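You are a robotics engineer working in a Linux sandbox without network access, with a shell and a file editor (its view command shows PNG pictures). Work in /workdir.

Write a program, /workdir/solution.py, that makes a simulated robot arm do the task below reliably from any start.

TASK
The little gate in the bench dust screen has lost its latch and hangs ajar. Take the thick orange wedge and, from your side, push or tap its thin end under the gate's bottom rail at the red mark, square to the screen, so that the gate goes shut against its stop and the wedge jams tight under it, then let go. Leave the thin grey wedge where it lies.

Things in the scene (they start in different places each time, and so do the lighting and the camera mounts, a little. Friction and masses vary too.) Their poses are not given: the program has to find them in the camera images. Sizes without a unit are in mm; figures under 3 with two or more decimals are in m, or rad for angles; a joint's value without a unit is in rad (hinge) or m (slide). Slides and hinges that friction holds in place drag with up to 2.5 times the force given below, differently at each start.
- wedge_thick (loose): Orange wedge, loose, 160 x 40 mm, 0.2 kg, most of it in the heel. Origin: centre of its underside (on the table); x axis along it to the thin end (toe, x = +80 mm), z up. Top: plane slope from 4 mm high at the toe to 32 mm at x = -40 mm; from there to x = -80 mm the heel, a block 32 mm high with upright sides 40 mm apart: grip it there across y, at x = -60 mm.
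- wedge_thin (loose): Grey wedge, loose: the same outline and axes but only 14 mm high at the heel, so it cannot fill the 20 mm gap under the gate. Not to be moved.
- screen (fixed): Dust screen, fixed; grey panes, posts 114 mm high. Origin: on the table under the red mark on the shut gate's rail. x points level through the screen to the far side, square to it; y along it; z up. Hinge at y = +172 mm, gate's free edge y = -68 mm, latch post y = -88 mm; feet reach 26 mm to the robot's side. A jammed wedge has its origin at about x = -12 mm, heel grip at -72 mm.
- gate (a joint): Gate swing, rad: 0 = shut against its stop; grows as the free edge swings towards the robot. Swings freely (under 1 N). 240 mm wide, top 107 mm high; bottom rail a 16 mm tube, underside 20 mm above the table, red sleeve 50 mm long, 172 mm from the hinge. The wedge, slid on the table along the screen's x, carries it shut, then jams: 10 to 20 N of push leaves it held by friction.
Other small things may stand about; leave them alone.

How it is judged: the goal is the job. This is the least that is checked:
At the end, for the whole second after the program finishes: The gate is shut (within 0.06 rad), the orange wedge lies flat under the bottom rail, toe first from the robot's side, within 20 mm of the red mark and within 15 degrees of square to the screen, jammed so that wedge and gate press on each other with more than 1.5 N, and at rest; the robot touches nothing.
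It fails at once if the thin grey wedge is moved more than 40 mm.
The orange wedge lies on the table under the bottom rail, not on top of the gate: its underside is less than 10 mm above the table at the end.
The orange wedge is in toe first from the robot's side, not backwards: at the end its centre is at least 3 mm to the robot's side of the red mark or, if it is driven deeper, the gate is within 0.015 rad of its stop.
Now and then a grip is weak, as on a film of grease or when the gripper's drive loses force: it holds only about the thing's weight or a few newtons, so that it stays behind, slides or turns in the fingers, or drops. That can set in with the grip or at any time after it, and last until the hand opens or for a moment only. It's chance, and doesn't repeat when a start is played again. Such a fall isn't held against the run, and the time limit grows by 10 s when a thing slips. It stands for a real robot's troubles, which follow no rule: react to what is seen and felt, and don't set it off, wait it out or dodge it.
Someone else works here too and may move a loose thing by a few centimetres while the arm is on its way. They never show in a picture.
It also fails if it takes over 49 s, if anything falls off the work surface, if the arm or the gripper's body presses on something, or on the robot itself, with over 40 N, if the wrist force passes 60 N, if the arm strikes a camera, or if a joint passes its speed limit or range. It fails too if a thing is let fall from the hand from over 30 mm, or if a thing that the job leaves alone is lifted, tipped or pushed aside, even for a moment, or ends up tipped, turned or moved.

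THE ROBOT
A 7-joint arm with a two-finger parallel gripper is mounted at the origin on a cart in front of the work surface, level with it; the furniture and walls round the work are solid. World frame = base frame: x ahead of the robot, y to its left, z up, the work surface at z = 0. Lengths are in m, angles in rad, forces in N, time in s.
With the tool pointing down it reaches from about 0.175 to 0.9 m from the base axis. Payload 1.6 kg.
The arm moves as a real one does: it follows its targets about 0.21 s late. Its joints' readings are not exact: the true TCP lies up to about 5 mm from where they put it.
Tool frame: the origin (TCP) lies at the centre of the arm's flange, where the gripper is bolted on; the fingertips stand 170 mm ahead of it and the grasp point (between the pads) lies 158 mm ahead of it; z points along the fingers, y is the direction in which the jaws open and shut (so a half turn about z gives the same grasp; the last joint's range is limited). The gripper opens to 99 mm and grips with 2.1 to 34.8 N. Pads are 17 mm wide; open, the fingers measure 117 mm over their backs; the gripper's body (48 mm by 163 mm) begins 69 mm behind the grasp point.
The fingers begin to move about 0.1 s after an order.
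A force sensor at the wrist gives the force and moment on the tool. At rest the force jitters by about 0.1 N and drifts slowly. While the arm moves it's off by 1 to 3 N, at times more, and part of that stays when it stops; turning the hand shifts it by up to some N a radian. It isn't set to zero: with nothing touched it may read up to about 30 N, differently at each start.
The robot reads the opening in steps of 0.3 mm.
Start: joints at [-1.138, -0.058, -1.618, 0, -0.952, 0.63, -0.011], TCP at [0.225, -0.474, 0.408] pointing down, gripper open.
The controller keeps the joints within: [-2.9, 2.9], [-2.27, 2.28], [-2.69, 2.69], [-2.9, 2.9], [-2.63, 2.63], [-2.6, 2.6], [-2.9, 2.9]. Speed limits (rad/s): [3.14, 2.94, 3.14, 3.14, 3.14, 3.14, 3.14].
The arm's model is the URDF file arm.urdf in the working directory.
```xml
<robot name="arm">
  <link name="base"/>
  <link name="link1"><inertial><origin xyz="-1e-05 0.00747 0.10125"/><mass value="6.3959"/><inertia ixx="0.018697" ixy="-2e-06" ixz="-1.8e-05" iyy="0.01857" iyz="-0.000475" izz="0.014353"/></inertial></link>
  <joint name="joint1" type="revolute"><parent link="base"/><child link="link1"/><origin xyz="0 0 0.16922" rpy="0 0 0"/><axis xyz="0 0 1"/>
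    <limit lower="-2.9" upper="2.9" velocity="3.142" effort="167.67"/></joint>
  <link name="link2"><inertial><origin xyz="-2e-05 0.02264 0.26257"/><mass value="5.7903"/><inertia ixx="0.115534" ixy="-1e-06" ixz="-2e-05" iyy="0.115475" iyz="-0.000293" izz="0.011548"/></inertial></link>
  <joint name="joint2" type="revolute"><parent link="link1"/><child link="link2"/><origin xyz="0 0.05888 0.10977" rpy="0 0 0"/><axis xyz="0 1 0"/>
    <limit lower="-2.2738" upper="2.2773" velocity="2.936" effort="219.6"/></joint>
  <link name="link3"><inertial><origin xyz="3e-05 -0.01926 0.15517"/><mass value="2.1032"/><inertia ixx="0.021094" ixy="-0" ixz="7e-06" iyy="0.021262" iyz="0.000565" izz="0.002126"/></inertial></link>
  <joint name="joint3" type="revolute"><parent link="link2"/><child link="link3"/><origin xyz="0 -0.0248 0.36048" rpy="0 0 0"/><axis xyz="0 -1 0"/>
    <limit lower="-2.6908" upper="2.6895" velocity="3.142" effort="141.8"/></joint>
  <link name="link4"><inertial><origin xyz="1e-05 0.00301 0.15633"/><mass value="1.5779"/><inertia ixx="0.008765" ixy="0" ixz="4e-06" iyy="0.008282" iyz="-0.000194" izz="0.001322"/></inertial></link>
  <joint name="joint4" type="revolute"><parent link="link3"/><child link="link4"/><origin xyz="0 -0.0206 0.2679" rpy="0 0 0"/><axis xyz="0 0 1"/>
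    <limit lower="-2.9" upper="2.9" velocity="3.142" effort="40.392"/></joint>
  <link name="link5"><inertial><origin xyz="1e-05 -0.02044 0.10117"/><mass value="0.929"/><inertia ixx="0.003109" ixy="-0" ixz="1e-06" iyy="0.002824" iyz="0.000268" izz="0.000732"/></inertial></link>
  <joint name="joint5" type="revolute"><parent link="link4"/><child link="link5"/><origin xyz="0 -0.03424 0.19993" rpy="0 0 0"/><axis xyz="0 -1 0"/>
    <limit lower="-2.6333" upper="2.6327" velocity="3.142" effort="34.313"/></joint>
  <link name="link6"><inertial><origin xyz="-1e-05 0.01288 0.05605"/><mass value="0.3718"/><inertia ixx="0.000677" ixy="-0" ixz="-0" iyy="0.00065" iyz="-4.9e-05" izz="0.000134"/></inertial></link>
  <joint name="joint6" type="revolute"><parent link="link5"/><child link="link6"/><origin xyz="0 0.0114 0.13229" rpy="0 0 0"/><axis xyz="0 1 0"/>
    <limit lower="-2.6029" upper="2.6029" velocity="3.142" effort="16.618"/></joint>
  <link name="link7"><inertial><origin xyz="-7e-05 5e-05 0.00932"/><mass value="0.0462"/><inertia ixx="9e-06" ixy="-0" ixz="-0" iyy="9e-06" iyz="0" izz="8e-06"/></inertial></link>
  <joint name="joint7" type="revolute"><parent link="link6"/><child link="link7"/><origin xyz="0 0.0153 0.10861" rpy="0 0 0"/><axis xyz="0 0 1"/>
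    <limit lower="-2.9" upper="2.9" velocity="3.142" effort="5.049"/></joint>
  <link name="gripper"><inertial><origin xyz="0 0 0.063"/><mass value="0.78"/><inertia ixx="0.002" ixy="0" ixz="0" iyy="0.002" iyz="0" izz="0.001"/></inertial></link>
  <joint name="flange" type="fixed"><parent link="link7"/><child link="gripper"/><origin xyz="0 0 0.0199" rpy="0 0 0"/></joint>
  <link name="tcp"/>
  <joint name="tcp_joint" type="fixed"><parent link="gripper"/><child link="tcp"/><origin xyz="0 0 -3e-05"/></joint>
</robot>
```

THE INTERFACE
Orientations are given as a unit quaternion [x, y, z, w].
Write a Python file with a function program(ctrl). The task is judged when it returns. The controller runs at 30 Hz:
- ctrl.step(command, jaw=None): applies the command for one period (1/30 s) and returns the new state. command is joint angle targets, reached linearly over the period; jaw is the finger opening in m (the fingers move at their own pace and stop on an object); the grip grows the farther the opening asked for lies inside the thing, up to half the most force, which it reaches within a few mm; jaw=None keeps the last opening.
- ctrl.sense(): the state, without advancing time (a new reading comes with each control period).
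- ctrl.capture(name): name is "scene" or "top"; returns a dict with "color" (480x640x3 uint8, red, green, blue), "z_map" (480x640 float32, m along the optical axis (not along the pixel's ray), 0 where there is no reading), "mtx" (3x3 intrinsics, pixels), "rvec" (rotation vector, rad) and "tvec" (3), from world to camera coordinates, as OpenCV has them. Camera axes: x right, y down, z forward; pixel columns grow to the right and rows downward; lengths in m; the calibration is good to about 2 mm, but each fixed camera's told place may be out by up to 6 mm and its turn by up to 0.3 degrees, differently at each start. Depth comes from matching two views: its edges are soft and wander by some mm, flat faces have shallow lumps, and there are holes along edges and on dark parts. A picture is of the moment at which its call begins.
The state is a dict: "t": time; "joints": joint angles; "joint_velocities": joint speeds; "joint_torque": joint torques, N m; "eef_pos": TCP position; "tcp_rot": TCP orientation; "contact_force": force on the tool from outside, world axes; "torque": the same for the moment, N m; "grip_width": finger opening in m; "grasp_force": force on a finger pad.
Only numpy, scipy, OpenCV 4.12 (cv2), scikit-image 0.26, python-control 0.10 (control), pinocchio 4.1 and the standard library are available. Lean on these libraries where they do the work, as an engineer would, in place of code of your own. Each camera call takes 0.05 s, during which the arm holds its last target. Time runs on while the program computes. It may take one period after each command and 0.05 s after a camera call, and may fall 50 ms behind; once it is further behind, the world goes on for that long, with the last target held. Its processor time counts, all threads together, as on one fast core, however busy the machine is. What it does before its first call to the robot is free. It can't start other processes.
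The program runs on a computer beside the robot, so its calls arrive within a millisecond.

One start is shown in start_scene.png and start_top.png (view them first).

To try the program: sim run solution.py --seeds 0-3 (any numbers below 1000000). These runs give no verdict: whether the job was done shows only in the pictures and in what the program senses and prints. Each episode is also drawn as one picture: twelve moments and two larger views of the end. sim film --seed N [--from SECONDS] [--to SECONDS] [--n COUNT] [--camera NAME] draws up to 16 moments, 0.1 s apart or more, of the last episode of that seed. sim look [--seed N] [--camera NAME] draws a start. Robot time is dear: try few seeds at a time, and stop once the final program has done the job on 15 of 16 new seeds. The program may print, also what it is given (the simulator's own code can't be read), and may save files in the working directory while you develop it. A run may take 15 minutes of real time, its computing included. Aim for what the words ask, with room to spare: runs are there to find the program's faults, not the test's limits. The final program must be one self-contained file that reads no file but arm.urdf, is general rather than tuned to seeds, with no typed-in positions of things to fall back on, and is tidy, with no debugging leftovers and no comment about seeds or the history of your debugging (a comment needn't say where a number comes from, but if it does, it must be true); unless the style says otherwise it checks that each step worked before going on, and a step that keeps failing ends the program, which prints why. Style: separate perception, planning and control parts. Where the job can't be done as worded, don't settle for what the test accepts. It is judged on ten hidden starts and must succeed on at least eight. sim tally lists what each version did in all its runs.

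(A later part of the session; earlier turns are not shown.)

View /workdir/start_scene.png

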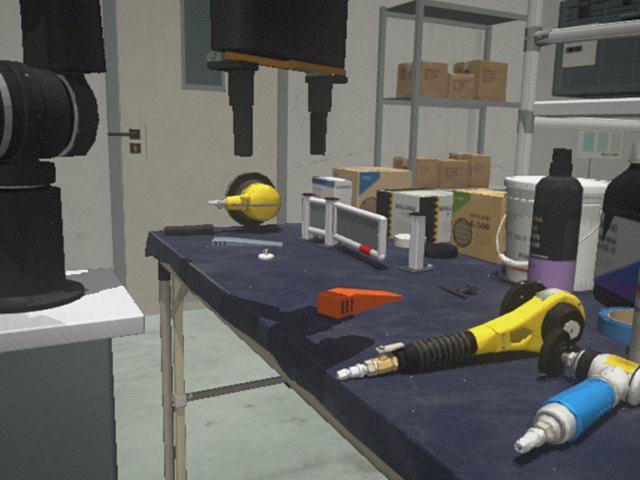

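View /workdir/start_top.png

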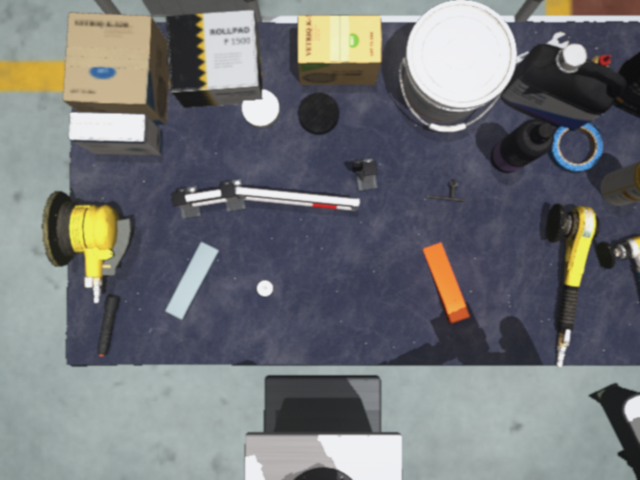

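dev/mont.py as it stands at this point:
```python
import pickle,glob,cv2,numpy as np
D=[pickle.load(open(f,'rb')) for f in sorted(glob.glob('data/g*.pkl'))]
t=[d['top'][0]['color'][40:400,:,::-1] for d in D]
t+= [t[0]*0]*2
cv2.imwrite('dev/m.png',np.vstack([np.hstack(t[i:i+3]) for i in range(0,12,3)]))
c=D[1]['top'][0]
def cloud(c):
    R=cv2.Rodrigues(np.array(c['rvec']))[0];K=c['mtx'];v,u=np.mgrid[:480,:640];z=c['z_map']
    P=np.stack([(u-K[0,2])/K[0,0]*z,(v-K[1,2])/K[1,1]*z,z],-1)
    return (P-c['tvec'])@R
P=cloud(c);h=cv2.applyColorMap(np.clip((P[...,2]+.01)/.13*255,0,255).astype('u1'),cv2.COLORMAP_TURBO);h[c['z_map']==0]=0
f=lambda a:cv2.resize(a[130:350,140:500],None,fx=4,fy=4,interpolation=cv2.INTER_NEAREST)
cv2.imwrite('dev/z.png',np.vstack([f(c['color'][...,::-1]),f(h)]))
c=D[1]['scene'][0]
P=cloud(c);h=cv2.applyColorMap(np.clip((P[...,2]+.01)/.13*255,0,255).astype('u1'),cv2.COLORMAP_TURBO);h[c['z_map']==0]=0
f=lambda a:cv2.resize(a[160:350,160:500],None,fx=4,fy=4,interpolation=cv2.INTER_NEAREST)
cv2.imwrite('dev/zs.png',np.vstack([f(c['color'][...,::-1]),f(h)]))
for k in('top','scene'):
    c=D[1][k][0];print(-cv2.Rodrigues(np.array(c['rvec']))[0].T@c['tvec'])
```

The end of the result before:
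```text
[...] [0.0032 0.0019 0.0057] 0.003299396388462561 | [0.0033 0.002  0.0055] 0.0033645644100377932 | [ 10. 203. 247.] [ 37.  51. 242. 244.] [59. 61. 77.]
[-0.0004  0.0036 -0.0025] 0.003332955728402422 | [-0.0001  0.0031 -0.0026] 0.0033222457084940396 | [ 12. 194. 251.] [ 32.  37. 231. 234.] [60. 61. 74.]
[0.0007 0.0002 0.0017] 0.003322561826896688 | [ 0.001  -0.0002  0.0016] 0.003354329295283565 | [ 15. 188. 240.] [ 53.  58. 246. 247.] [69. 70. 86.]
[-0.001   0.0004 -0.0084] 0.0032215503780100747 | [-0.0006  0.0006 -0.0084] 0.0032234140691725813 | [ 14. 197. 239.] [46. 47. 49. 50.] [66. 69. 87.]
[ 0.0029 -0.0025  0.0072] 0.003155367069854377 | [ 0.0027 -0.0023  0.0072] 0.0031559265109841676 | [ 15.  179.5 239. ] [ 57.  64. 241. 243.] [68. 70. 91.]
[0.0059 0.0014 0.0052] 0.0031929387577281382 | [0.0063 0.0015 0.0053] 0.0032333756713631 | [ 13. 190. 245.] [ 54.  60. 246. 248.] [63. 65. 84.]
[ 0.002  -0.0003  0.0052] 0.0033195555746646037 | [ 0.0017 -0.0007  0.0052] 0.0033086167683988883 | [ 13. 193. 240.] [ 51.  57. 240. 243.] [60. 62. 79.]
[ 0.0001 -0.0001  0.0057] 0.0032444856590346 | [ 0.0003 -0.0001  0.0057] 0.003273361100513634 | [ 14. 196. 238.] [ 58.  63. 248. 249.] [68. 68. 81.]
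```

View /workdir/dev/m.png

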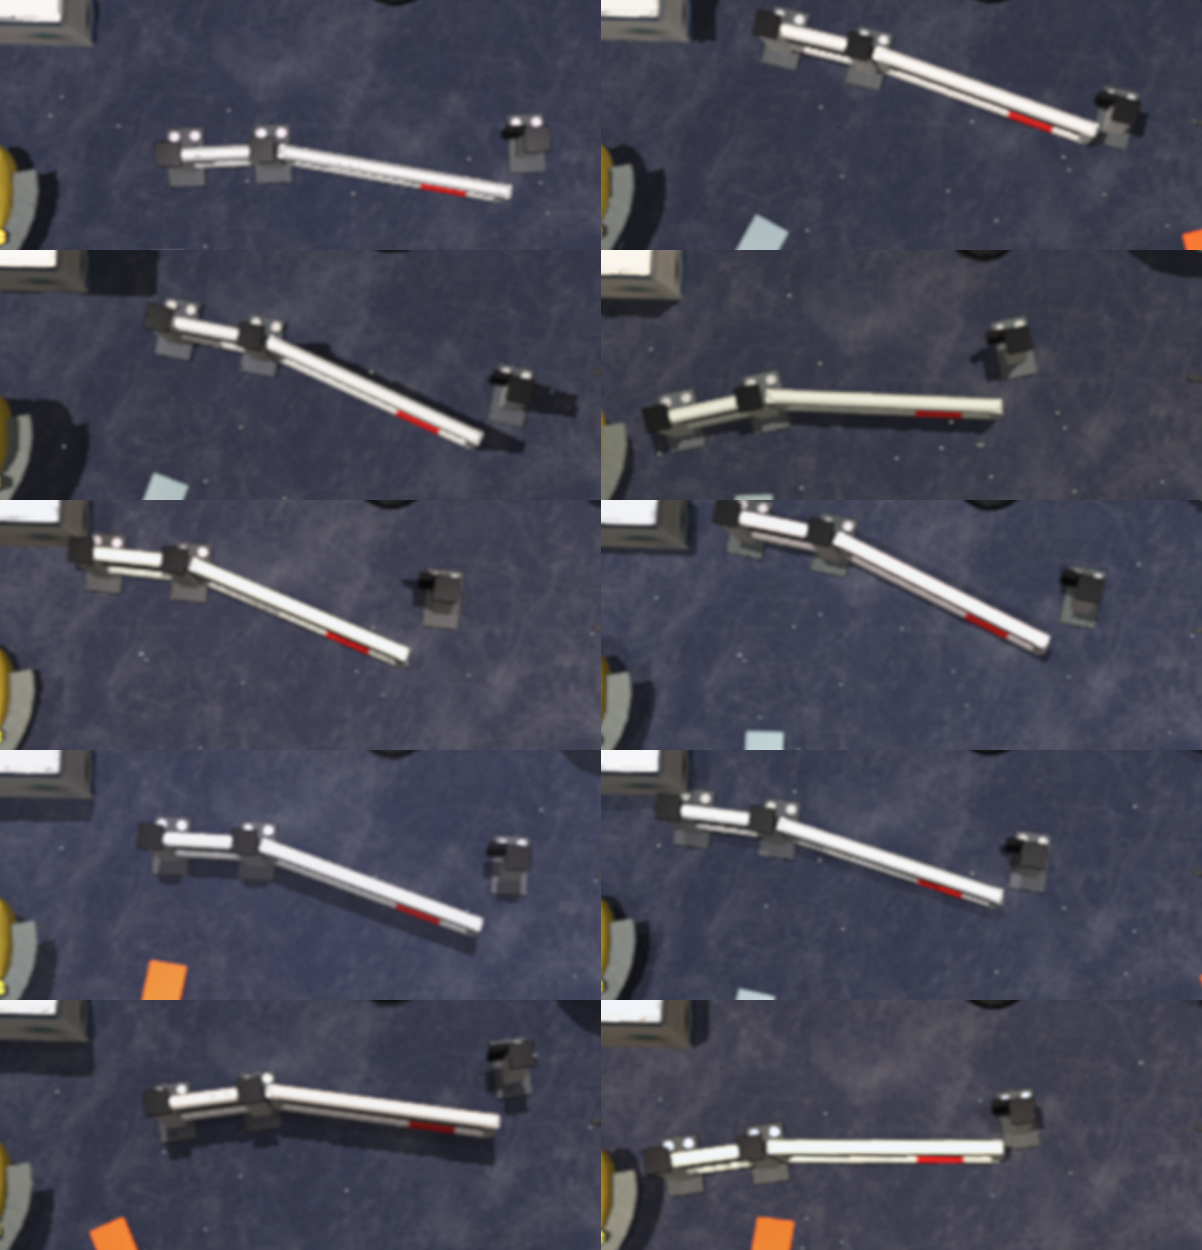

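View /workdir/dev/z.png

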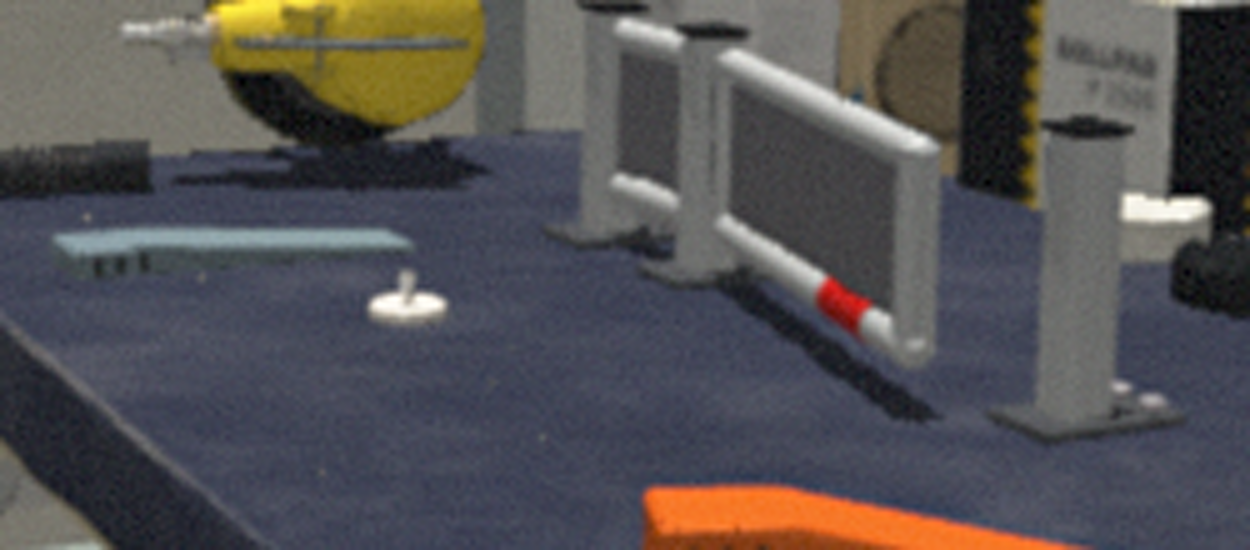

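```bash
cd /workdir; cat > solution.py <<'E'
"""Wedge the dust screen's gate shut with the orange wedge.

Perception finds the screen, the wedge and other things in the top camera.
Planning chooses the grip, the way to carry and the lane to push along.
Control moves the arm, guarded by the wrist force and the finger opening.
The task part runs the steps, checks each and takes the wedge anew if one fails.

Units are m, rad, N and s. A planar pose is (x, y, yaw). A hand pose is
(x, y, z, yaw) of the grasp point, with the fingers pointing down.
"""
from dataclasses import dataclass

import cv2
import numpy as np
import pinocchio as pin
from scipy import ndimage
from scipy.optimize import least_squares
from scipy.spatial.transform import Rotation

# The wedge in its own frame.
WEDGE_HALF_LENGTH = 0.080
WEDGE_HALF_WIDTH = 0.020
WEDGE_PROFILE_X = (-0.080, -0.040, 0.080)
WEDGE_PROFILE_Z = (0.032, 0.032, 0.004)
GRIP_X = -0.060

# The screen in its own frame.
HINGE_Y = 0.172
LATCH_Y = -0.088
GATE_WIDTH = 0.240
RAIL_RADIUS = 0.008
TOP_RAIL_Z = 0.099
POST_HEIGHT = 0.114
JAMMED_X = -0.012

# The robot.
PERIOD = 1 / 30
GRASP_AHEAD = 0.158
FINGER_THICKNESS = 0.009
TIME_LIMIT = 49.0


class StepFailed(Exception):
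    """A step did not work; taking the wedge anew may put it right."""


class JobFailed(Exception):
    """The job cannot go on."""


def wrap(angle):
    return (angle + np.pi) % (2 * np.pi) - np.pi


def heading(yaw):
    return np.array([np.cos(yaw), np.sin(yaw)])


def rotation(yaw):
    return np.column_stack([heading(yaw), heading(yaw + np.pi / 2)])


def to_world(pose, points):
    return np.asarray(points) @ rotation(pose[2]).T + pose[:2]


def to_local(pose, points):
    return (np.asarray(points) - pose[:2]) @ rotation(pose[2])


def compose(frame, pose):
    """The world pose of a pose given in a frame."""
    return np.append(to_world(frame, pose[:2]), frame[2] + pose[2])


def relative(frame, pose):
    """A world pose as seen from a frame."""
    return np.append(to_local(frame, pose[:2]), wrap(pose[2] - frame[2]))


# ---------------------------------------------------------------- perception

class Camera:
    """The top camera, its told pose corrected so that the table lies at z = 0."""

    def __init__(self, shot):
        self.mtx = np.asarray(shot["mtx"], float)
        self.rot = Rotation.from_rotvec(np.ravel(shot["rvec"])).as_matrix()
        self.centre = -self.rot.T @ np.ravel(shot["tvec"])
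        rows, cols = np.indices(shot["z_map"].shape)
        pixels = np.dstack([cols, rows, np.ones_like(cols)])
        self.rays = pixels @ (np.linalg.inv(self.mtx).T @ self.rot)
        self._level(shot["z_map"])

    def _level(self, depth):
        points = (self.centre + self.rays * depth[..., None])[::4, ::4].reshape(-1, 3)
        points = points[np.abs(points[:, 2]) < 0.025] - self.centre
        for _ in range(4):
            design = np.column_stack([points[:, :2], np.ones(len(points))])
            plane = np.linalg.lstsq(design, points[:, 2], rcond=None)[0]
            error = points[:, 2] - design @ plane
            points = points[np.abs(error) < 2.5 * error.std()]
        turn = Rotation.from_rotvec([-plane[1], plane[0], 0.0]).as_matrix()
        self.rot = self.rot @ turn.T
        self.rays = self.rays @ turn.T
        self.centre[2] = -plane[2]

    def project(self, points):
        pixels = (points - self.centre) @ self.rot.T @ self.mtx.T
        return pixels[:, :2] / pixels[:, 2:]

    def locate(self, mask, height):
        """World x, y of the masked pixels, taken to lie at the given height(s)."""
        rays = self.rays[mask]
        reach = (height - self.centre[2]) / rays[:, 2]
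        return self.centre[:2] + rays[:, :2] * reach[:, None]


class View:
    """One picture as colour classes and a height above the table for each pixel."""

    def __init__(self, camera, shot):
        self.camera = camera
        self.color = shot["color"]
        depth = shot["z_map"]
        nearest = cv2.erode(np.where(depth > 0, depth, 9).astype(np.float32), np.ones((5, 5)))
        depth = cv2.medianBlur(np.where(depth > 0, depth, nearest).astype(np.float32), 3)
        self.height = camera.centre[2] + camera.rays[..., 2] * depth
        self.unknown = depth > 8
        hue, saturation, value = cv2.split(cv2.cvtColor(self.color, cv2.COLOR_RGB2HSV))
        self.orange = (hue >= 4) & (hue <= 19) & (saturation > 135) & (value > 90)
        self.white = (saturation < 70) & (value > 150)


def blobs(mask, min_area):
    """Masks of the connected parts of at least min_area pixels, the largest first."""
    _, labels, stats, _ = cv2.connectedComponentsWithStats(mask.astype(np.uint8))
    areas = stats[1:, cv2.CC_STAT_AREA]
    return [labels == i + 1 for i in np.argsort(-areas) if areas[i] >= min_area]


def long_axis(points):
    """A planar pose in the middle of the points, along their longest extent."""
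    dx, dy, x, y = cv2.fitLine(points.astype(np.float32), cv2.DIST_L2, 0, 1e-4, 1e-4).ravel()
    return np.array([x, y, np.arctan2(dy, dx)], float)


def top_rail_mask(view):
    return view.white & (view.height > TOP_RAIL_Z - 0.015) & (view.height < POST_HEIGHT + 0.01)


def find_screen(view):
    """The screen's pose, from the gate's white top rail and the dark latch post; or None."""
    dark_and_high = ~view.white & (np.abs(view.height - POST_HEIGHT) < 0.011)
    posts = [view.camera.locate(blob, POST_HEIGHT).mean(axis=0)
             for blob in blobs(dark_and_high, 40) if blob.sum() < 400]
    for blob in blobs(top_rail_mask(view), 300):
        points = view.camera.locate(blob, TOP_RAIL_Z)
        rail = long_axis(points)
        if wrap(rail[2] - np.arctan2(rail[1], rail[0])) < 0:
            rail[2] += np.pi  # Seen from the robot, the hinge is at the left end.
        along, across = to_local(rail, points).T
        if abs(np.ptp(along) - GATE_WIDTH) > 0.03 or across.std() > RAIL_RADIUS:
            continue
        hinge = to_world(rail, [along.min() + GATE_WIDTH, 0.0])
        for post in posts:
            span = hinge - post
            yaw = np.arctan2(span[1], span[0]) - np.pi / 2
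            swing = wrap(rail[2] - np.pi / 2 - yaw)
            if abs(np.linalg.norm(span) - (HINGE_Y - LATCH_Y)) < 0.015 and -1.0 < swing < 0.1:
                return np.append(hinge - HINGE_Y * heading(yaw + np.pi / 2), wrap(yaw))
    return None


def find_gate_angle(view, screen):
    """The gate's swing, from what shows of its top rail; or None."""
    x, y = (to_local(screen, view.camera.locate(top_rail_mask(view), TOP_RAIL_Z)) - [0, HINGE_Y]).T
    radius, angle = np.hypot(x, y), np.arctan2(-x, -y)
    on_gate = (radius > 0.08) & (radius < GATE_WIDTH) & (angle > -0.1) & (angle < 1.1)
    return float(np.median(angle[on_gate])) if on_gate.sum() > 60 else None


@dataclass
class Wedge:
    pose: np.ndarray
    rise: float  # How much higher its top is seen than it was expected.


WEDGE_CORNERS = np.array(
    [(x, side * WEDGE_HALF_WIDTH, z) for side in (-1, 1)
     for x, z in [*zip(WEDGE_PROFILE_X, WEDGE_PROFILE_Z),
                  (WEDGE_HALF_LENGTH, 0.0), (-WEDGE_HALF_LENGTH, 0.0)]])


def outline_error(pose, camera, lift, pixels):
    """Signed distance, in pixels, of each pixel from the outline of a wedge at this pose."""
    corners = camera.project(np.column_stack(
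        [to_world(pose, WEDGE_CORNERS[:, :2]), WEDGE_CORNERS[:, 2] + lift]))
    hull = corners[cv2.convexHull(corners.astype(np.float32), returnPoints=False).ravel()]
    edges = np.roll(hull, -1, axis=0) - hull
    normals = edges[:, ::-1] * [1, -1] / np.linalg.norm(edges, axis=1, keepdims=True)
    return (pixels @ normals.T - np.sum(hull * normals, axis=1)).max(axis=1)


def wedge_mask(view, lift, near):
    """The wedge's pixels: the largest orange part and any other part in line with it."""
    low = (view.height > -0.015) & (view.height < lift + 0.06)
    parts = [(blob, view.camera.locate(blob, view.height[blob]))
             for blob in blobs(view.orange & low, 60)]
    if near is not None:
        parts = [(blob, points) for blob, points in parts
                 if np.linalg.norm(points.mean(axis=0) - near[:2]) < 0.2]
    if not parts or len(parts[0][1]) < 250:
        return None
    middle = parts[0][1].mean(axis=0)
    return np.any([blob for blob, points in parts
                   if np.linalg.norm(points.mean(axis=0) - middle) < 0.15], axis=0)


def find_wedge(view, lift=0.0, near=None):
    """Fit the wedge, upright and lift above the table, to its unhidden outline; or None."""
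    mask = wedge_mask(view, lift, near)
    if mask is None:
        return None
    hiding = ((view.height > lift + 0.05) | view.unknown).astype(np.uint8)
    hiding = cv2.dilate(hiding, np.ones((7, 7))) > 0
    contours, _ = cv2.findContours(mask.astype(np.uint8), cv2.RETR_EXTERNAL, cv2.CHAIN_APPROX_NONE)
    outline = np.vstack(contours)[:, 0]
    outline = outline[~hiding[outline[:, 1], outline[:, 0]]].astype(float)
    inner = (cv2.erode(mask.astype(np.uint8), np.ones((5, 5))) > 0) & ~hiding
    if len(outline) < 40 or inner.sum() < 80:
        return None
    heights = view.height[inner]
    surface = view.camera.locate(inner, heights)
    points = view.camera.locate(mask, view.height[mask])

    # The top falls towards the toe. Either end may be hidden, so start the fit from each.
    axis = long_axis(points)
    uphill = np.polyfit(to_local(axis, surface)[:, 0], heights, 1)[0] > 0
    axis[2] += np.pi * uphill
    along = to_local(axis, points)[:, 0]
    fits = [least_squares(outline_error, compose(axis, [shift, 0.0, 0.0]), loss="soft_l1",
                          x_scale=[0.002, 0.002, 0.03], diff_step=1e-4, ftol=1e-3, max_nfev=12,
                          args=(view.camera, lift, outline))
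            for shift in (along.max() - WEDGE_HALF_LENGTH, along.min() + WEDGE_HALF_LENGTH)]
    best = min(fits, key=lambda fit: fit.cost)
    if np.percentile(np.abs(best.fun), 80) > 2.0:
        return None
    top = np.interp(to_local(best.x, surface)[:, 0], WEDGE_PROFILE_X, WEDGE_PROFILE_Z)
    return Wedge(np.append(best.x[:2], wrap(best.x[2])), float(np.median(heights - top)) - lift)


def find_obstacles(view, wedge_pose):
    """Points (x, y, height) of all on the table but the wedge, by their height or brightness."""
    brightness = view.color.max(axis=2)
    table = np.median(brightness[np.abs(view.height) < 0.005])
    standing = (view.height > 0.012) | ((brightness > 1.7 * table) & (view.height > -0.008))
    standing = ndimage.binary_opening(standing, np.ones((3, 3)))
    standing[1::2] = standing[:, 1::2] = False
    heights = view.height[standing]
    points = view.camera.locate(standing, heights)
    # Depth misses thin upright parts, so nothing is taken to be lower than 25 mm.
    found = np.column_stack([points, np.maximum(heights, 0.025)])
    return found[footprint_distance(wedge_pose, points) > 0.012]


# ------------------------------------------------------------------ planning

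GRASP_Z = 0.020      # Leaves the fingertips 8 mm above the table.
HOVER_Z = 0.065
TRAVEL_Z = 0.150
CARRY_CLEARANCE = 0.022


def footprint_distance(pose, points):
    """Distance of each point from the footprint of a wedge at this pose."""
    outside = np.abs(to_local(pose, points)) - [WEDGE_HALF_LENGTH, WEDGE_HALF_WIDTH]
    return np.linalg.norm(np.maximum(outside, 0.0), axis=1)


def swept_distance(poses, points):
    """Distance of each point from the ground that the wedge covers going through these poses."""
    distance = np.full(len(points), np.inf)
    for start, end in zip(poses, poses[1:]):
        count = 3 + int(np.linalg.norm(end[:2] - start[:2]) / 0.025)
        for pose in np.linspace(start, end, count):
            distance = np.minimum(distance, footprint_distance(pose, points))
    return distance


class Planner:
    """Wedge poses, ways and finger openings that keep clear of the gate and other things."""

    def __init__(self, screen, gate_angle, obstacles):
        self.screen = screen
        self.gate_angle = gate_angle
        x, y = to_local(screen, obstacles[:, :2]).T
        in_reach = (x < 0.1) & (x > -0.5) & (np.abs(y) < 0.55) & (obstacles[:, 2] < 0.3)
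        gate_x, gate_y = to_local(self._gate_frame(), obstacles[:, :2]).T
        on_gate = (np.abs(gate_x) < 0.025) & (gate_y < 0) & (gate_y > -GATE_WIDTH - 0.015)
        self.things = obstacles[in_reach & ~on_gate]
        self.lane = self._choose_lane()

    def _gate_frame(self):
        return compose(self.screen, [0.0, HINGE_Y, -self.gate_angle])

    def _gate_points(self):
        line = np.linspace([-RAIL_RADIUS, 0.0], [-RAIL_RADIUS, -GATE_WIDTH], 25)
        return np.column_stack([to_world(self._gate_frame(), line), np.full(len(line), POST_HEIGHT)])

    def _choose_lane(self):
        """The line to push along: square through the mark, unless something stands too close."""
        lanes = [compose(self.screen, [0.0, side, turn]) for side, turn in
                 [(0, 0), (0.005, 0), (-0.005, 0), (0.005, -0.08), (-0.005, 0.08)]]
        best, best_room = None, 0.003
        for lane in lanes:
            ends = [self.backed_off(self.jammed(lane)), self.jammed(lane)]
            room = swept_distance(ends, self.things[:, :2]).min(initial=np.inf)
            if room > FINGER_THICKNESS + 0.006:
                return lane
            if room > best_room:
                best, best_room = lane, room
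        if best is None:
            raise JobFailed("something stands in the wedge's way to the gate")
        return best

    @staticmethod
    def jammed(lane):
        return compose(lane, [JAMMED_X, 0.0, 0.0])

    def backed_off(self, pose, room=0.028):
        """The pose drawn back along its own axis until it is clear of the gate."""
        gate = self._gate_points()[:, :2]
        while footprint_distance(pose, gate).min() < room:
            pose = compose(pose, [-0.004, 0.0, 0.0])
        return pose

    def lane_start(self):
        return self.backed_off(self.jammed(self.lane))

    def in_lane(self, pose, side, turn):
        x, y, yaw = relative(self.lane, pose)
        return x < 0.02 and abs(y) < side and abs(yaw) < turn

    def carry(self, pose):
        """Poses from here to the lane's start, and the lift that clears all on the way."""
        goal = self.lane_start()
        goal[2] = pose[2] + wrap(goal[2] - pose[2])
        obstacles = np.vstack([self.things, self._gate_points()])
        options = []
        for back in (0.0, 0.03, 0.06):
            corner = pose - np.append(back * heading(self.lane[2]), 0.0)
            way = [pose, corner, goal] if back else [pose, goal]
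            below = obstacles[swept_distance(way, obstacles[:, :2]) < 0.02, 2]
            options.append((way[1:], below.max(initial=0.005) + CARRY_CLEARANCE))
            if options[-1][1] < 0.06:
                break
        return min(options, key=lambda option: option[1])

    def opening(self, pose):
        """The finger opening to come down with: wide, if things beside the heel allow."""
        x, y = to_local(pose, self.things[:, :2]).T
        room = np.abs(y[np.abs(x - GRIP_X) < 0.025]).min(initial=np.inf)
        return float(np.clip(2 * (room - FINGER_THICKNESS - 0.012), 0.06, 0.09))

    def grasp(self, pose, z):
        """The hand pose at the heel, turned so that the last joint stays near its middle."""
        turn = wrap(self.lane[2] - pose[2])
        yaw = pose[2] - np.pi * np.round((pose[2] + turn / 2) / np.pi)
        return np.array([*to_world(pose, [GRIP_X, 0.0]), z, yaw])


def hand_for(hand, wedge_now, wedge_goal, z):
    """The hand pose that takes the held wedge from where it is seen to its goal."""
    grip = relative(wedge_now, hand[[0, 1, 3]])
    turn = wrap(wedge_goal[2] - wedge_now[2])
    return np.array([*to_world(wedge_goal, grip[:2]), z, hand[3] + turn])


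# ------------------------------------------------------------------- control

class Arm:
    """Straight, smooth moves of the grasp point, and the moves that go by force."""

    MODEL_FILE = "arm.urdf"
    GRIP_JAW = 0.025
    PUSH_FORCE = 16.0

    def __init__(self, ctrl):
        self.model = pin.buildModelFromUrdf(self.MODEL_FILE)
        self.data = self.model.createData()
        self.tcp = self.model.getFrameId("tcp")
        self.ctrl = ctrl
        self.state = ctrl.sense()
        self.joints = np.array(self.state["joints"])
        self.posture = self.joints.copy()
        self.target = self.hand()
        self.jaw = None
        self.holding = False

    def time(self):
        return self.ctrl.sense()["t"]

    def force(self):
        return np.array(self.state["contact_force"])

    def hand(self):
        """The measured hand pose."""
        tool = Rotation.from_quat(self.state["tcp_rot"]).as_matrix()
        yaw = np.arctan2(-tool[1, 0], -tool[0, 0])
        expected = self.state["joints"][0] - self.state["joints"][6]
        return np.append(self.state["eef_pos"] + GRASP_AHEAD * tool[:, 2],
                         expected + wrap(yaw - expected))

    def _solve(self, hand):
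        """Inverse kinematics from the last target; the spare freedom holds the posture."""
        goal = pin.rpy.rpyToMatrix(0.0, np.pi, hand[3])
        position = hand[:3] + [0.0, 0.0, GRASP_AHEAD]
        joints = self.joints.copy()
        for _ in range(3):
            jacobian = pin.computeFrameJacobian(self.model, self.data, joints, self.tcp,
                                                pin.LOCAL_WORLD_ALIGNED)
            tool = pin.updateFramePlacement(self.model, self.data, self.tcp)
            error = np.append(position - tool.translation, pin.log3(goal @ tool.rotation.T))
            relax = 0.01 * (self.posture - joints)
            joints += relax + np.linalg.pinv(jacobian, 1e-3) @ (error - jacobian @ relax)
        return np.clip(joints, self.model.lowerPositionLimit + 0.05,
                       self.model.upperPositionLimit - 0.05)

    def servo(self, hand):
        """Command a hand pose for one period."""
        change = self._solve(hand) - self.joints
        excess = np.max(np.abs(change) / (0.75 * self.model.velocityLimit * PERIOD))
        self.joints = self.joints + change / max(excess, 1.0)
        self.target = np.array(hand, float)
        self.state = self.ctrl.step(self.joints, self.jaw)
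        if self.holding and not self.on_heel():
            self.holding = False
            raise StepFailed("the wedge slipped out of the fingers")

    def on_heel(self):
        return abs(self.state["grip_width"] - 2 * WEDGE_HALF_WIDTH) < 0.005

    def wait(self, seconds):
        for _ in range(round(seconds / PERIOD)):
            self.servo(self.target)

    def mean_force(self):
        readings = []
        for _ in range(3):
            self.servo(self.target)
            readings.append(self.force())
        return np.mean(readings, axis=0)

    def _guard(self, zero, limit):
        if np.linalg.norm(self.force() - zero) > limit:
            self.servo(self.hand())
            raise StepFailed("the hand met something on its way")

    def move(self, goal, speed=0.25, limit=14.0):
        """Go to a hand pose and come to rest; stop if the force changes by more than limit."""
        start, zero = self.target, self.force()
        distance, turn = np.linalg.norm((goal - start)[:3]), abs(goal[3] - start[3])
        duration = max(distance / speed, turn / 0.9, 1.8 * np.sqrt(distance), 0.2)
        for s in np.linspace(0.0, 1.0, 1 + int(np.ceil(duration / PERIOD)))[1:]:
            self.servo(start + (goal - start) * s ** 3 * (10 - 15 * s + 6 * s * s))
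            self._guard(zero, limit)
        for count in range(20):
            self.servo(goal)
            self._guard(zero, limit)
            if count >= 5 and np.abs(self.state["joint_velocities"]).max() < 0.015:
                break

    def move_to_height(self, z, **options):
        self.move(np.array([*self.target[:2], z, self.target[3]]), **options)

    def _wait_for_fingers(self):
        widths = []
        while len(widths) < 60 and (len(widths) < 8 or np.ptp(widths[-4:]) > 0.0004):
            self.servo(self.target)
            widths.append(self.state["grip_width"])

    def grip(self):
        self.jaw = self.GRIP_JAW
        self._wait_for_fingers()
        if not self.on_heel():
            raise StepFailed(f"the fingers closed to {self.state['grip_width']:.3f} m, not on the heel")
        self.holding = True

    def release(self, opening):
        self.holding = False
        self.jaw = opening
        self._wait_for_fingers()

    def touch_down(self, lowest):
        """Lower the held wedge until the table takes it; False if it is not met by lowest."""
        zero = self.mean_force()
        while self.force()[2] - zero[2] < 3.5:
            if self.target[2] < lowest:
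                return False
            self.servo(self.target - [0.0, 0.0, 0.012 * PERIOD, 0.0])
        self.target[2] = self.hand()[2]
        self.wait(0.3)
        return True

    def push(self, yaw, distance, overrun):
        """Slide the wedge along yaw until it resists firmly, which is expected after distance.

        Returns the force held, which is low if the hand went overrun farther without it.
        """
        direction, start = heading(yaw), self.target.copy()
        zero = self.mean_force()
        speed, firm, push = 0.0, [], 0.0
        deadline = self.time() + 10.0
        while len(firm) < 8 and self.time() < deadline:
            force = self.force() - zero
            push = -force[:2] @ direction
            left = distance - (self.target - start)[:2] @ direction
            if left < -overrun:
                break
            cruise = np.clip(2.5 * (left - 0.008), 0.012, 0.08)
            if push > 6.0:
                cruise = np.clip(0.0006 * (self.PUSH_FORCE - push), -0.02, 0.012)
            speed = min(cruise, speed + 0.25 * PERIOD)
            # The hand gives way upwards or downwards, so the wedge stays flat on the table.
            give = 0.0004 * (force[2] - np.clip(force[2], -1.0, 4.0))
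            self.servo(self.target + PERIOD * np.array([*(speed * direction), give, 0.0]))
            firm = firm + [push] if push > self.PUSH_FORCE - 2.0 else []
        held = np.mean(firm) if firm else push
        for _ in range(30):
            push = -(self.force() - zero)[:2] @ direction
            if push < 6.0:
                break
            self.servo(self.target - PERIOD * np.array([*(0.0008 * push * direction), 0.0, 0.0]))
        return float(held)


# ---------------------------------------------------------------------- task

class Job:
    """The steps of the job, each checked by camera or by feel."""

    ATTEMPTS = 5

    def __init__(self, ctrl):
        self.ctrl = ctrl
        self.arm = Arm(ctrl)
        self.home = self.arm.target.copy()
        self.camera = Camera(ctrl.capture("top"))
        self.planner = None
        self.pose = None  # Where the wedge was last seen or is expected.

    def look(self):
        return View(self.camera, self.ctrl.capture("top"))

    def survey(self):
        for _ in range(4):
            view = self.look()
            screen, wedge = find_screen(view), find_wedge(view)
            gate_angle = None if screen is None else find_gate_angle(view, screen)
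            if gate_angle is not None and wedge is not None:
                self.pose = wedge.pose
                self.planner = Planner(screen, gate_angle, find_obstacles(view, wedge.pose))
                return
        raise JobFailed(f"cannot find the {'orange wedge' if wedge is None else 'screen'}")

    def see_wedge(self, lift=0.0):
        """Update the wedge's pose; it must be seen upright, lift above the table."""
        for _ in range(2):
            wedge = find_wedge(self.look(), lift, self.pose)
            if wedge is not None:
                self.pose = wedge.pose
                if abs(wedge.rise) < 0.010:
                    return wedge.pose
        if wedge is None:
            raise StepFailed("the wedge is not seen upright")
        raise StepFailed(f"the wedge is {wedge.rise:+.3f} m off its expected height")

    def find_wedge_again(self):
        """Find the wedge after a failed step, taking the arm out of the view if need be."""
        try:
            self.see_wedge()
        except StepFailed:
            self.arm.move_to_height(self.home[2])
            self.arm.move(self.home, speed=0.3)
            self.see_wedge()

    def pick(self):
        """Come down on the heel, looking again on the way in case it is moved, and grip it."""
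        arm, planner = self.arm, self.planner
        if np.linalg.norm((planner.grasp(self.pose, 0.0) - arm.target)[:2]) > 0.04:
            if arm.target[2] < TRAVEL_Z:
                arm.move_to_height(TRAVEL_Z)
            arm.move(planner.grasp(self.pose, TRAVEL_Z), speed=0.3)
            self.see_wedge()
        for z in (HOVER_Z, GRASP_Z):
            for _ in range(4):
                aimed = self.pose
                arm.jaw = planner.opening(aimed)
                arm.move(planner.grasp(aimed, z), speed=0.15 if z == HOVER_Z else 0.05, limit=9.0)
                x, y, yaw = relative(aimed, self.see_wedge())
                if np.hypot(x, y) < 0.005 and abs(yaw) < 0.06:
                    break
                if z == GRASP_Z:
                    raise StepFailed("the wedge moved as the hand came down")
            else:
                raise StepFailed("the wedge does not stay in one place")
        arm.grip()
        self.see_wedge()

    def move_wedge(self, way, lift, speed):
        """Take the held wedge through these poses and see that it came along."""
        for goal in way:
            hand = hand_for(self.arm.target, self.pose, goal, self.arm.target[2])
            self.pose = goal
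            self.arm.move(hand, speed=speed)
        self.check_held(lift)

    def check_held(self, lift):
        expected = self.pose
        x, y, yaw = relative(expected, self.see_wedge(lift))
        if np.hypot(x, y) > 0.015 or abs(yaw) > 0.1:
            raise StepFailed("the wedge shifted in the fingers")

    def carry_to_lane(self):
        arm, planner = self.arm, self.planner
        clear = planner.backed_off(self.pose, room=0.01)
        if clear is not self.pose:
            self.move_wedge([clear], 0.0, speed=0.08)
        way, lift = planner.carry(self.pose)
        arm.move_to_height(GRASP_Z + lift, speed=0.1)
        self.check_held(lift)
        self.move_wedge(way, lift, speed=0.18)
        arm.move_to_height(GRASP_Z + 0.005, speed=0.06, limit=9.0)
        if not arm.touch_down(GRASP_Z - 0.007):
            raise StepFailed("the wedge did not meet the table")
        self.check_held(0.0)

    def line_up(self):
        """Get the held wedge onto the lane, flat on the table."""
        planner = self.planner
        if not planner.in_lane(self.pose, 0.02, 0.2):
            self.carry_to_lane()
        for _ in range(3):
            if planner.in_lane(self.pose, 0.004, 0.04):
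                return
            depth = min(relative(planner.lane, self.pose)[0], JAMMED_X - 0.02)
            self.move_wedge([compose(planner.lane, [depth, 0.0, 0.0])], 0.0, speed=0.05)
        raise StepFailed("the wedge does not line up with the mark")

    def drive_home(self):
        lane = self.planner.lane
        distance = JAMMED_X - relative(lane, self.pose)[0]
        force = self.arm.push(lane[2], distance, overrun=0.016)
        self.pose = self.planner.jammed(lane)
        if force < 12.0:
            raise StepFailed(f"the push reached only {force:.1f} N")
        return force

    def let_go(self):
        """Open the hand, with the wedge on the table, and rise clear of it."""
        arm = self.arm
        if arm.holding and arm.target[2] > GRASP_Z + 0.007:
            try:
                arm.touch_down(GRASP_Z, speed=0.03)
            except StepFailed as error:
                print(f"while setting down: {error}")
        arm.release(max(0.065, arm.state["grip_width"]))
        arm.move_to_height(max(HOVER_Z, arm.target[2]), speed=0.12, limit=30.0)

    def inspect(self):
        """See, with the hand drawn back, that the gate is shut and the wedge is home."""
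        screen = self.planner.screen
        back = self.arm.target[:2] - 0.10 * heading(screen[2])
        self.arm.move(np.array([*back, TRAVEL_Z, self.arm.target[3]]))
        x, y, yaw = relative(screen, self.see_wedge())
        gate_angle = find_gate_angle(self.look(), screen)
        if gate_angle is None:
            raise StepFailed("the gate is not seen")
        self.planner.gate_angle = gate_angle
        result = (f"gate at {gate_angle:.3f} rad, wedge at x {1000 * x:.1f} mm, "
                  f"y {1000 * y:.1f} mm, {np.degrees(yaw):.1f} degrees")
        if gate_angle > 0.04 or abs(x - JAMMED_X) > 0.015 or abs(y) > 0.013 or abs(yaw) > 0.17:
            raise StepFailed(f"not home: {result}")
        return result

    def run(self):
        self.survey()
        for attempt in range(self.ATTEMPTS):
            try:
                if attempt:
                    self.let_go()
                    if self.arm.time() > TIME_LIMIT - 5.0:
                        break
                    self.find_wedge_again()
                self.pick()
                self.line_up()
                force = self.drive_home()
                self.let_go()
                return f"pushed with {force:.1f} N; {self.inspect()}"
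            except StepFailed as error:
                reason = str(error)
                print(f"attempt {attempt + 1} failed at {self.arm.time():.1f} s: {reason}")
        else:
            self.let_go()
        raise JobFailed(f"out of attempts or time, the last fault being: {reason}")


def program(ctrl):
    try:
        print(f"done: {Job(ctrl).run()}")
    except (JobFailed, StepFailed) as error:
        print(f"stopped: {error}")
E
sed -i 's/def touch_down(self, lowest):/def touch_down(self, lowest, speed=0.012):/; s/0.012 \* PERIOD, 0.0\])/speed * PERIOD, 0.0])/' solution.py
cat > dev/off.py <<'E'
import sys;sys.path.insert(0,'.')
import pickle,glob,time,cv2,numpy as np, solution as S
np.set_printoptions(precision=4,suppress=True,linewidth=170)
T=[]
for f in sorted(glob.glob('data/g*.pkl')):
    d=pickle.load(open(f,'rb'));cam=S.Camera(d['top'][0])
    for c in d['top'][:2]:
        t0=time.time();v=S.View(cam,c);t1=time.time();sc=S.find_screen(v);t2=time.time();w=S.find_wedge(v);t3=time.time()
        if sc is None or w is None: print(f,sc,w);continue
        g=S.find_gate_angle(v,sc);ob=S.find_obstacles(v,w.pose);p=S.Planner(sc,g,ob);t4=time.time();way,lift=p.carry(w.pose);t5=time.time()
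        hsv=cv2.cvtColor(v.color,cv2.COLOR_RGB2HSV);red=((hsv[...,0]<5)|(hsv[...,0]>172))&(hsv[...,1]>130)&(hsv[...,2]>80)
        r=S.to_local(p._gate_frame(),cam.locate(red,.028));r=r[(abs(r[:,0])<.03)&(abs(r[:,1]+.172)<.05)]
        print(f[-7:],sc,round(g,3),w.pose,round(w.rise,4),'red',r.mean(0),'lane',S.relative(sc,p.lane),p.lane_start(),len(way),round(lift,3),p.opening(w.pose),np.round(np.diff([t0,t1,t2,t3,t4,t5])*1e3))
    im=c['color'][...,::-1].copy()
    for u in cam.project(p.things).round().astype(int):
        if 0<=u[0]<640 and 0<=u[1]<480: im[u[1],u[0]]=(0,255,0)
    for q in [w.pose,*way,p.jammed(p.lane)]:
        u=cam.project(np.c_[S.to_world(q,S.WEDGE_CORNERS[:,:2]),S.WEDGE_CORNERS[:,2]]);cv2.polylines(im,[cv2.convexHull(u.round().astype('i4'))],True,(255,255,0))
    T.append(im[100:400])
T+=[T[0]*0]*(-len(T)%3)
cv2.imwrite('dev/m.png',np.vstack([np.hstack(T[i:i+3]) for i in range(0,len(T),3)]))
E
python3 dev/off.py
```

View /workdir/dev/m.png

```text
g00.pkl [ 0.6071 -0.0372  0.0373] 0.209 [ 0.4514 -0.285  -0.3321] -0.0023 red [-0.0059 -0.1795] lane [0. 0. 0.] [ 0.4472 -0.0432  0.0373] 1 0.027 0.09 [ 4.  9.  8. 19.  3.]
g00.pkl [ 0.6063 -0.042   0.0317] 0.211 [ 0.4514 -0.285  -0.3323] -0.0023 red [-0.0055 -0.1743] lane [0. 0. 0.] [ 0.4464 -0.0471  0.0317] 1 0.027 0.09 [ 3.  8.  7. 18.  3.]
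g01.pkl [ 0.6591 -0.0369 -0.2434] 0.109 [ 0.4434 -0.2379  0.2292] -0.002 red [-0.0039 -0.1745] lane [0. 0. 0.] [ 0.5233 -0.0032 -0.2434] 1 0.027 0.09 [ 3.  7.  7. 19.  3.]
g01.pkl [ 0.6566 -0.0367 -0.2552] 0.089 [ 0.4434 -0.2379  0.2287] -0.0018 red [-0.0049 -0.1741] lane [0. 0. 0.] [ 0.525  -0.0024 -0.2552] 1 0.027 0.09 [ 2.  7.  7. 18.  3.]
g02.pkl [ 0.6249 -0.0336 -0.1968] 0.234 [ 0.4291 -0.2552 -0.4404] -0.0022 red [-0.0052 -0.1743] lane [0. 0. 0.] [ 0.464  -0.0015 -0.1968] 2 0.027 0.09 [ 2.  8.  7. 18.  6.]
g02.pkl [ 0.6241 -0.0334 -0.1999] 0.23 [ 0.429  -0.2551 -0.4403] -0.0017 red [-0.0051 -0.1743] lane [0. 0. 0.] [ 0.4634 -0.0008 -0.1999] 2 0.027 0.09 [ 2.  8.  7. 18.  6.]
g03.pkl [0.6427 0.0729 0.2101] 0.255 [ 0.4392 -0.2869 -0.0757] -0.0015 red [-0.0052 -0.1801] lane [0. 0. 0.] [0.4784 0.0378 0.2101] 1 0.027 0.09 [ 2.  9.  7. 19.  4.]
g03.pkl [0.6445 0.0696 0.2238] 0.268 [ 0.4392 -0.2869 -0.0753] -0.0012 red [-0.0052 -0.1763] lane [0. 0. 0.] [0.4768 0.0314 0.2238] 1 0.027 0.09 [ 2.  7.  8. 19.  4.]
g04.pkl [ 0.6707  0.0424 -0.1113] 0.3 [ 0.4177  0.2561 -0.463 ] -0.0029 red [-0.0045 -0.1741] lane [0. 0. 0.] [ 0.4918  0.0624 -0.1113] 1 0.027 0.09 [ 2.  7.  7. 18.  3.]
g04.pkl [ 0.6713  0.0435 -0.1083] 0.296 [ 0.4177  0.2561 -0.4635] -0.0025 red [-0.0053 -0.1751] lane [0. 0. 0.] [ 0.4924  0.0629 -0.1083] 1 0.027 0.09 [ 2.  7.  7. 18.  3.]
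g05.pkl [ 0.684   0.0016 -0.2065] 0.256 [ 0.454  -0.2599 -0.3222] -0.0033 red [-0.0053 -0.1764] lane [ 0.    -0.005  0.08 ] [ 0.5084  0.0189 -0.1265] 1 0.027 0.09 [ 2.  8.  7. 30.  4.]
g05.pkl [ 0.6824  0.0011 -0.2124] 0.249 [ 0.4541 -0.2599 -0.3216] -0.0024 red [-0.0052 -0.1754] lane [ 0.    -0.005  0.   ] [ 0.5171  0.0316 -0.2124] 1 0.027 0.09 [ 2.  7.  7. 30.  4.]
g06.pkl [ 0.6436 -0.0205 -0.068 ] 0.285 [ 0.4594  0.2711 -0.1753] -0.0011 red [-0.0051 -0.1779] lane [0. 0. 0.] [ 0.4681 -0.0085 -0.068 ] 1 0.027 0.09 [ 2.  7.  7. 18.  3.]
g06.pkl [ 0.6421 -0.0249 -0.0769] 0.281 [ 0.4594  0.2711 -0.1753] -0.0009 red [-0.0059 -0.1736] lane [0. 0. 0.] [ 0.4667 -0.0114 -0.0769] 1 0.027 0.09 [ 2.  7.  7. 18.  3.]
g07.pkl [ 0.6499  0.0569 -0.1283] 0.193 [ 0.4499 -0.2662  0.3351] -0.0011 red [-0.0046 -0.1763] lane [0. 0. 0.] [ 0.4952  0.0769 -0.1283] 1 0.027 0.09 [ 2.  8.  7. 18.  3.]
g07.pkl [ 0.6492  0.0592 -0.1366] 0.176 [ 0.4499 -0.2662  0.335 ] -0.002 red [-0.0062 -0.1782] lane [0. 0. 0.] [ 0.4986  0.0799 -0.1366] 1 0.027 0.09 [ 2.  8.  7. 19.  3.]
g08.pkl [ 0.6787 -0.0279  0.1196] 0.239 [0.4555 0.288  0.4076] -0.0014 red [-0.0049 -0.1778] lane [-0.     0.005  0.   ] [ 0.5152 -0.0425  0.1196] 1 0.047 0.09 [ 2.  7.  7. 22.  4.]
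Traceback (most recent call last):
  File "/workdir/dev/off.py", line 10, in <module>
    g=S.find_gate_angle(v,sc);ob=S.find_obstacles(v,w.pose);p=S.Planner(sc,g,ob);t4=time.time();way,lift=p.carry(w.pose);t5=time.time()
                                                              ~~~~~~~~~^^^^^^^^^
  File "/workdir/solution.py", line 302, in __init__
    self.lane = self._choose_lane()
                ~~~~~~~~~~~~~~~~~^^
  File "/workdir/solution.py", line 324, in _choose_lane
    raise JobFailed("something stands in the wedge's way to the gate")
solution.JobFailed: something stands in the wedge's way to the gate
```

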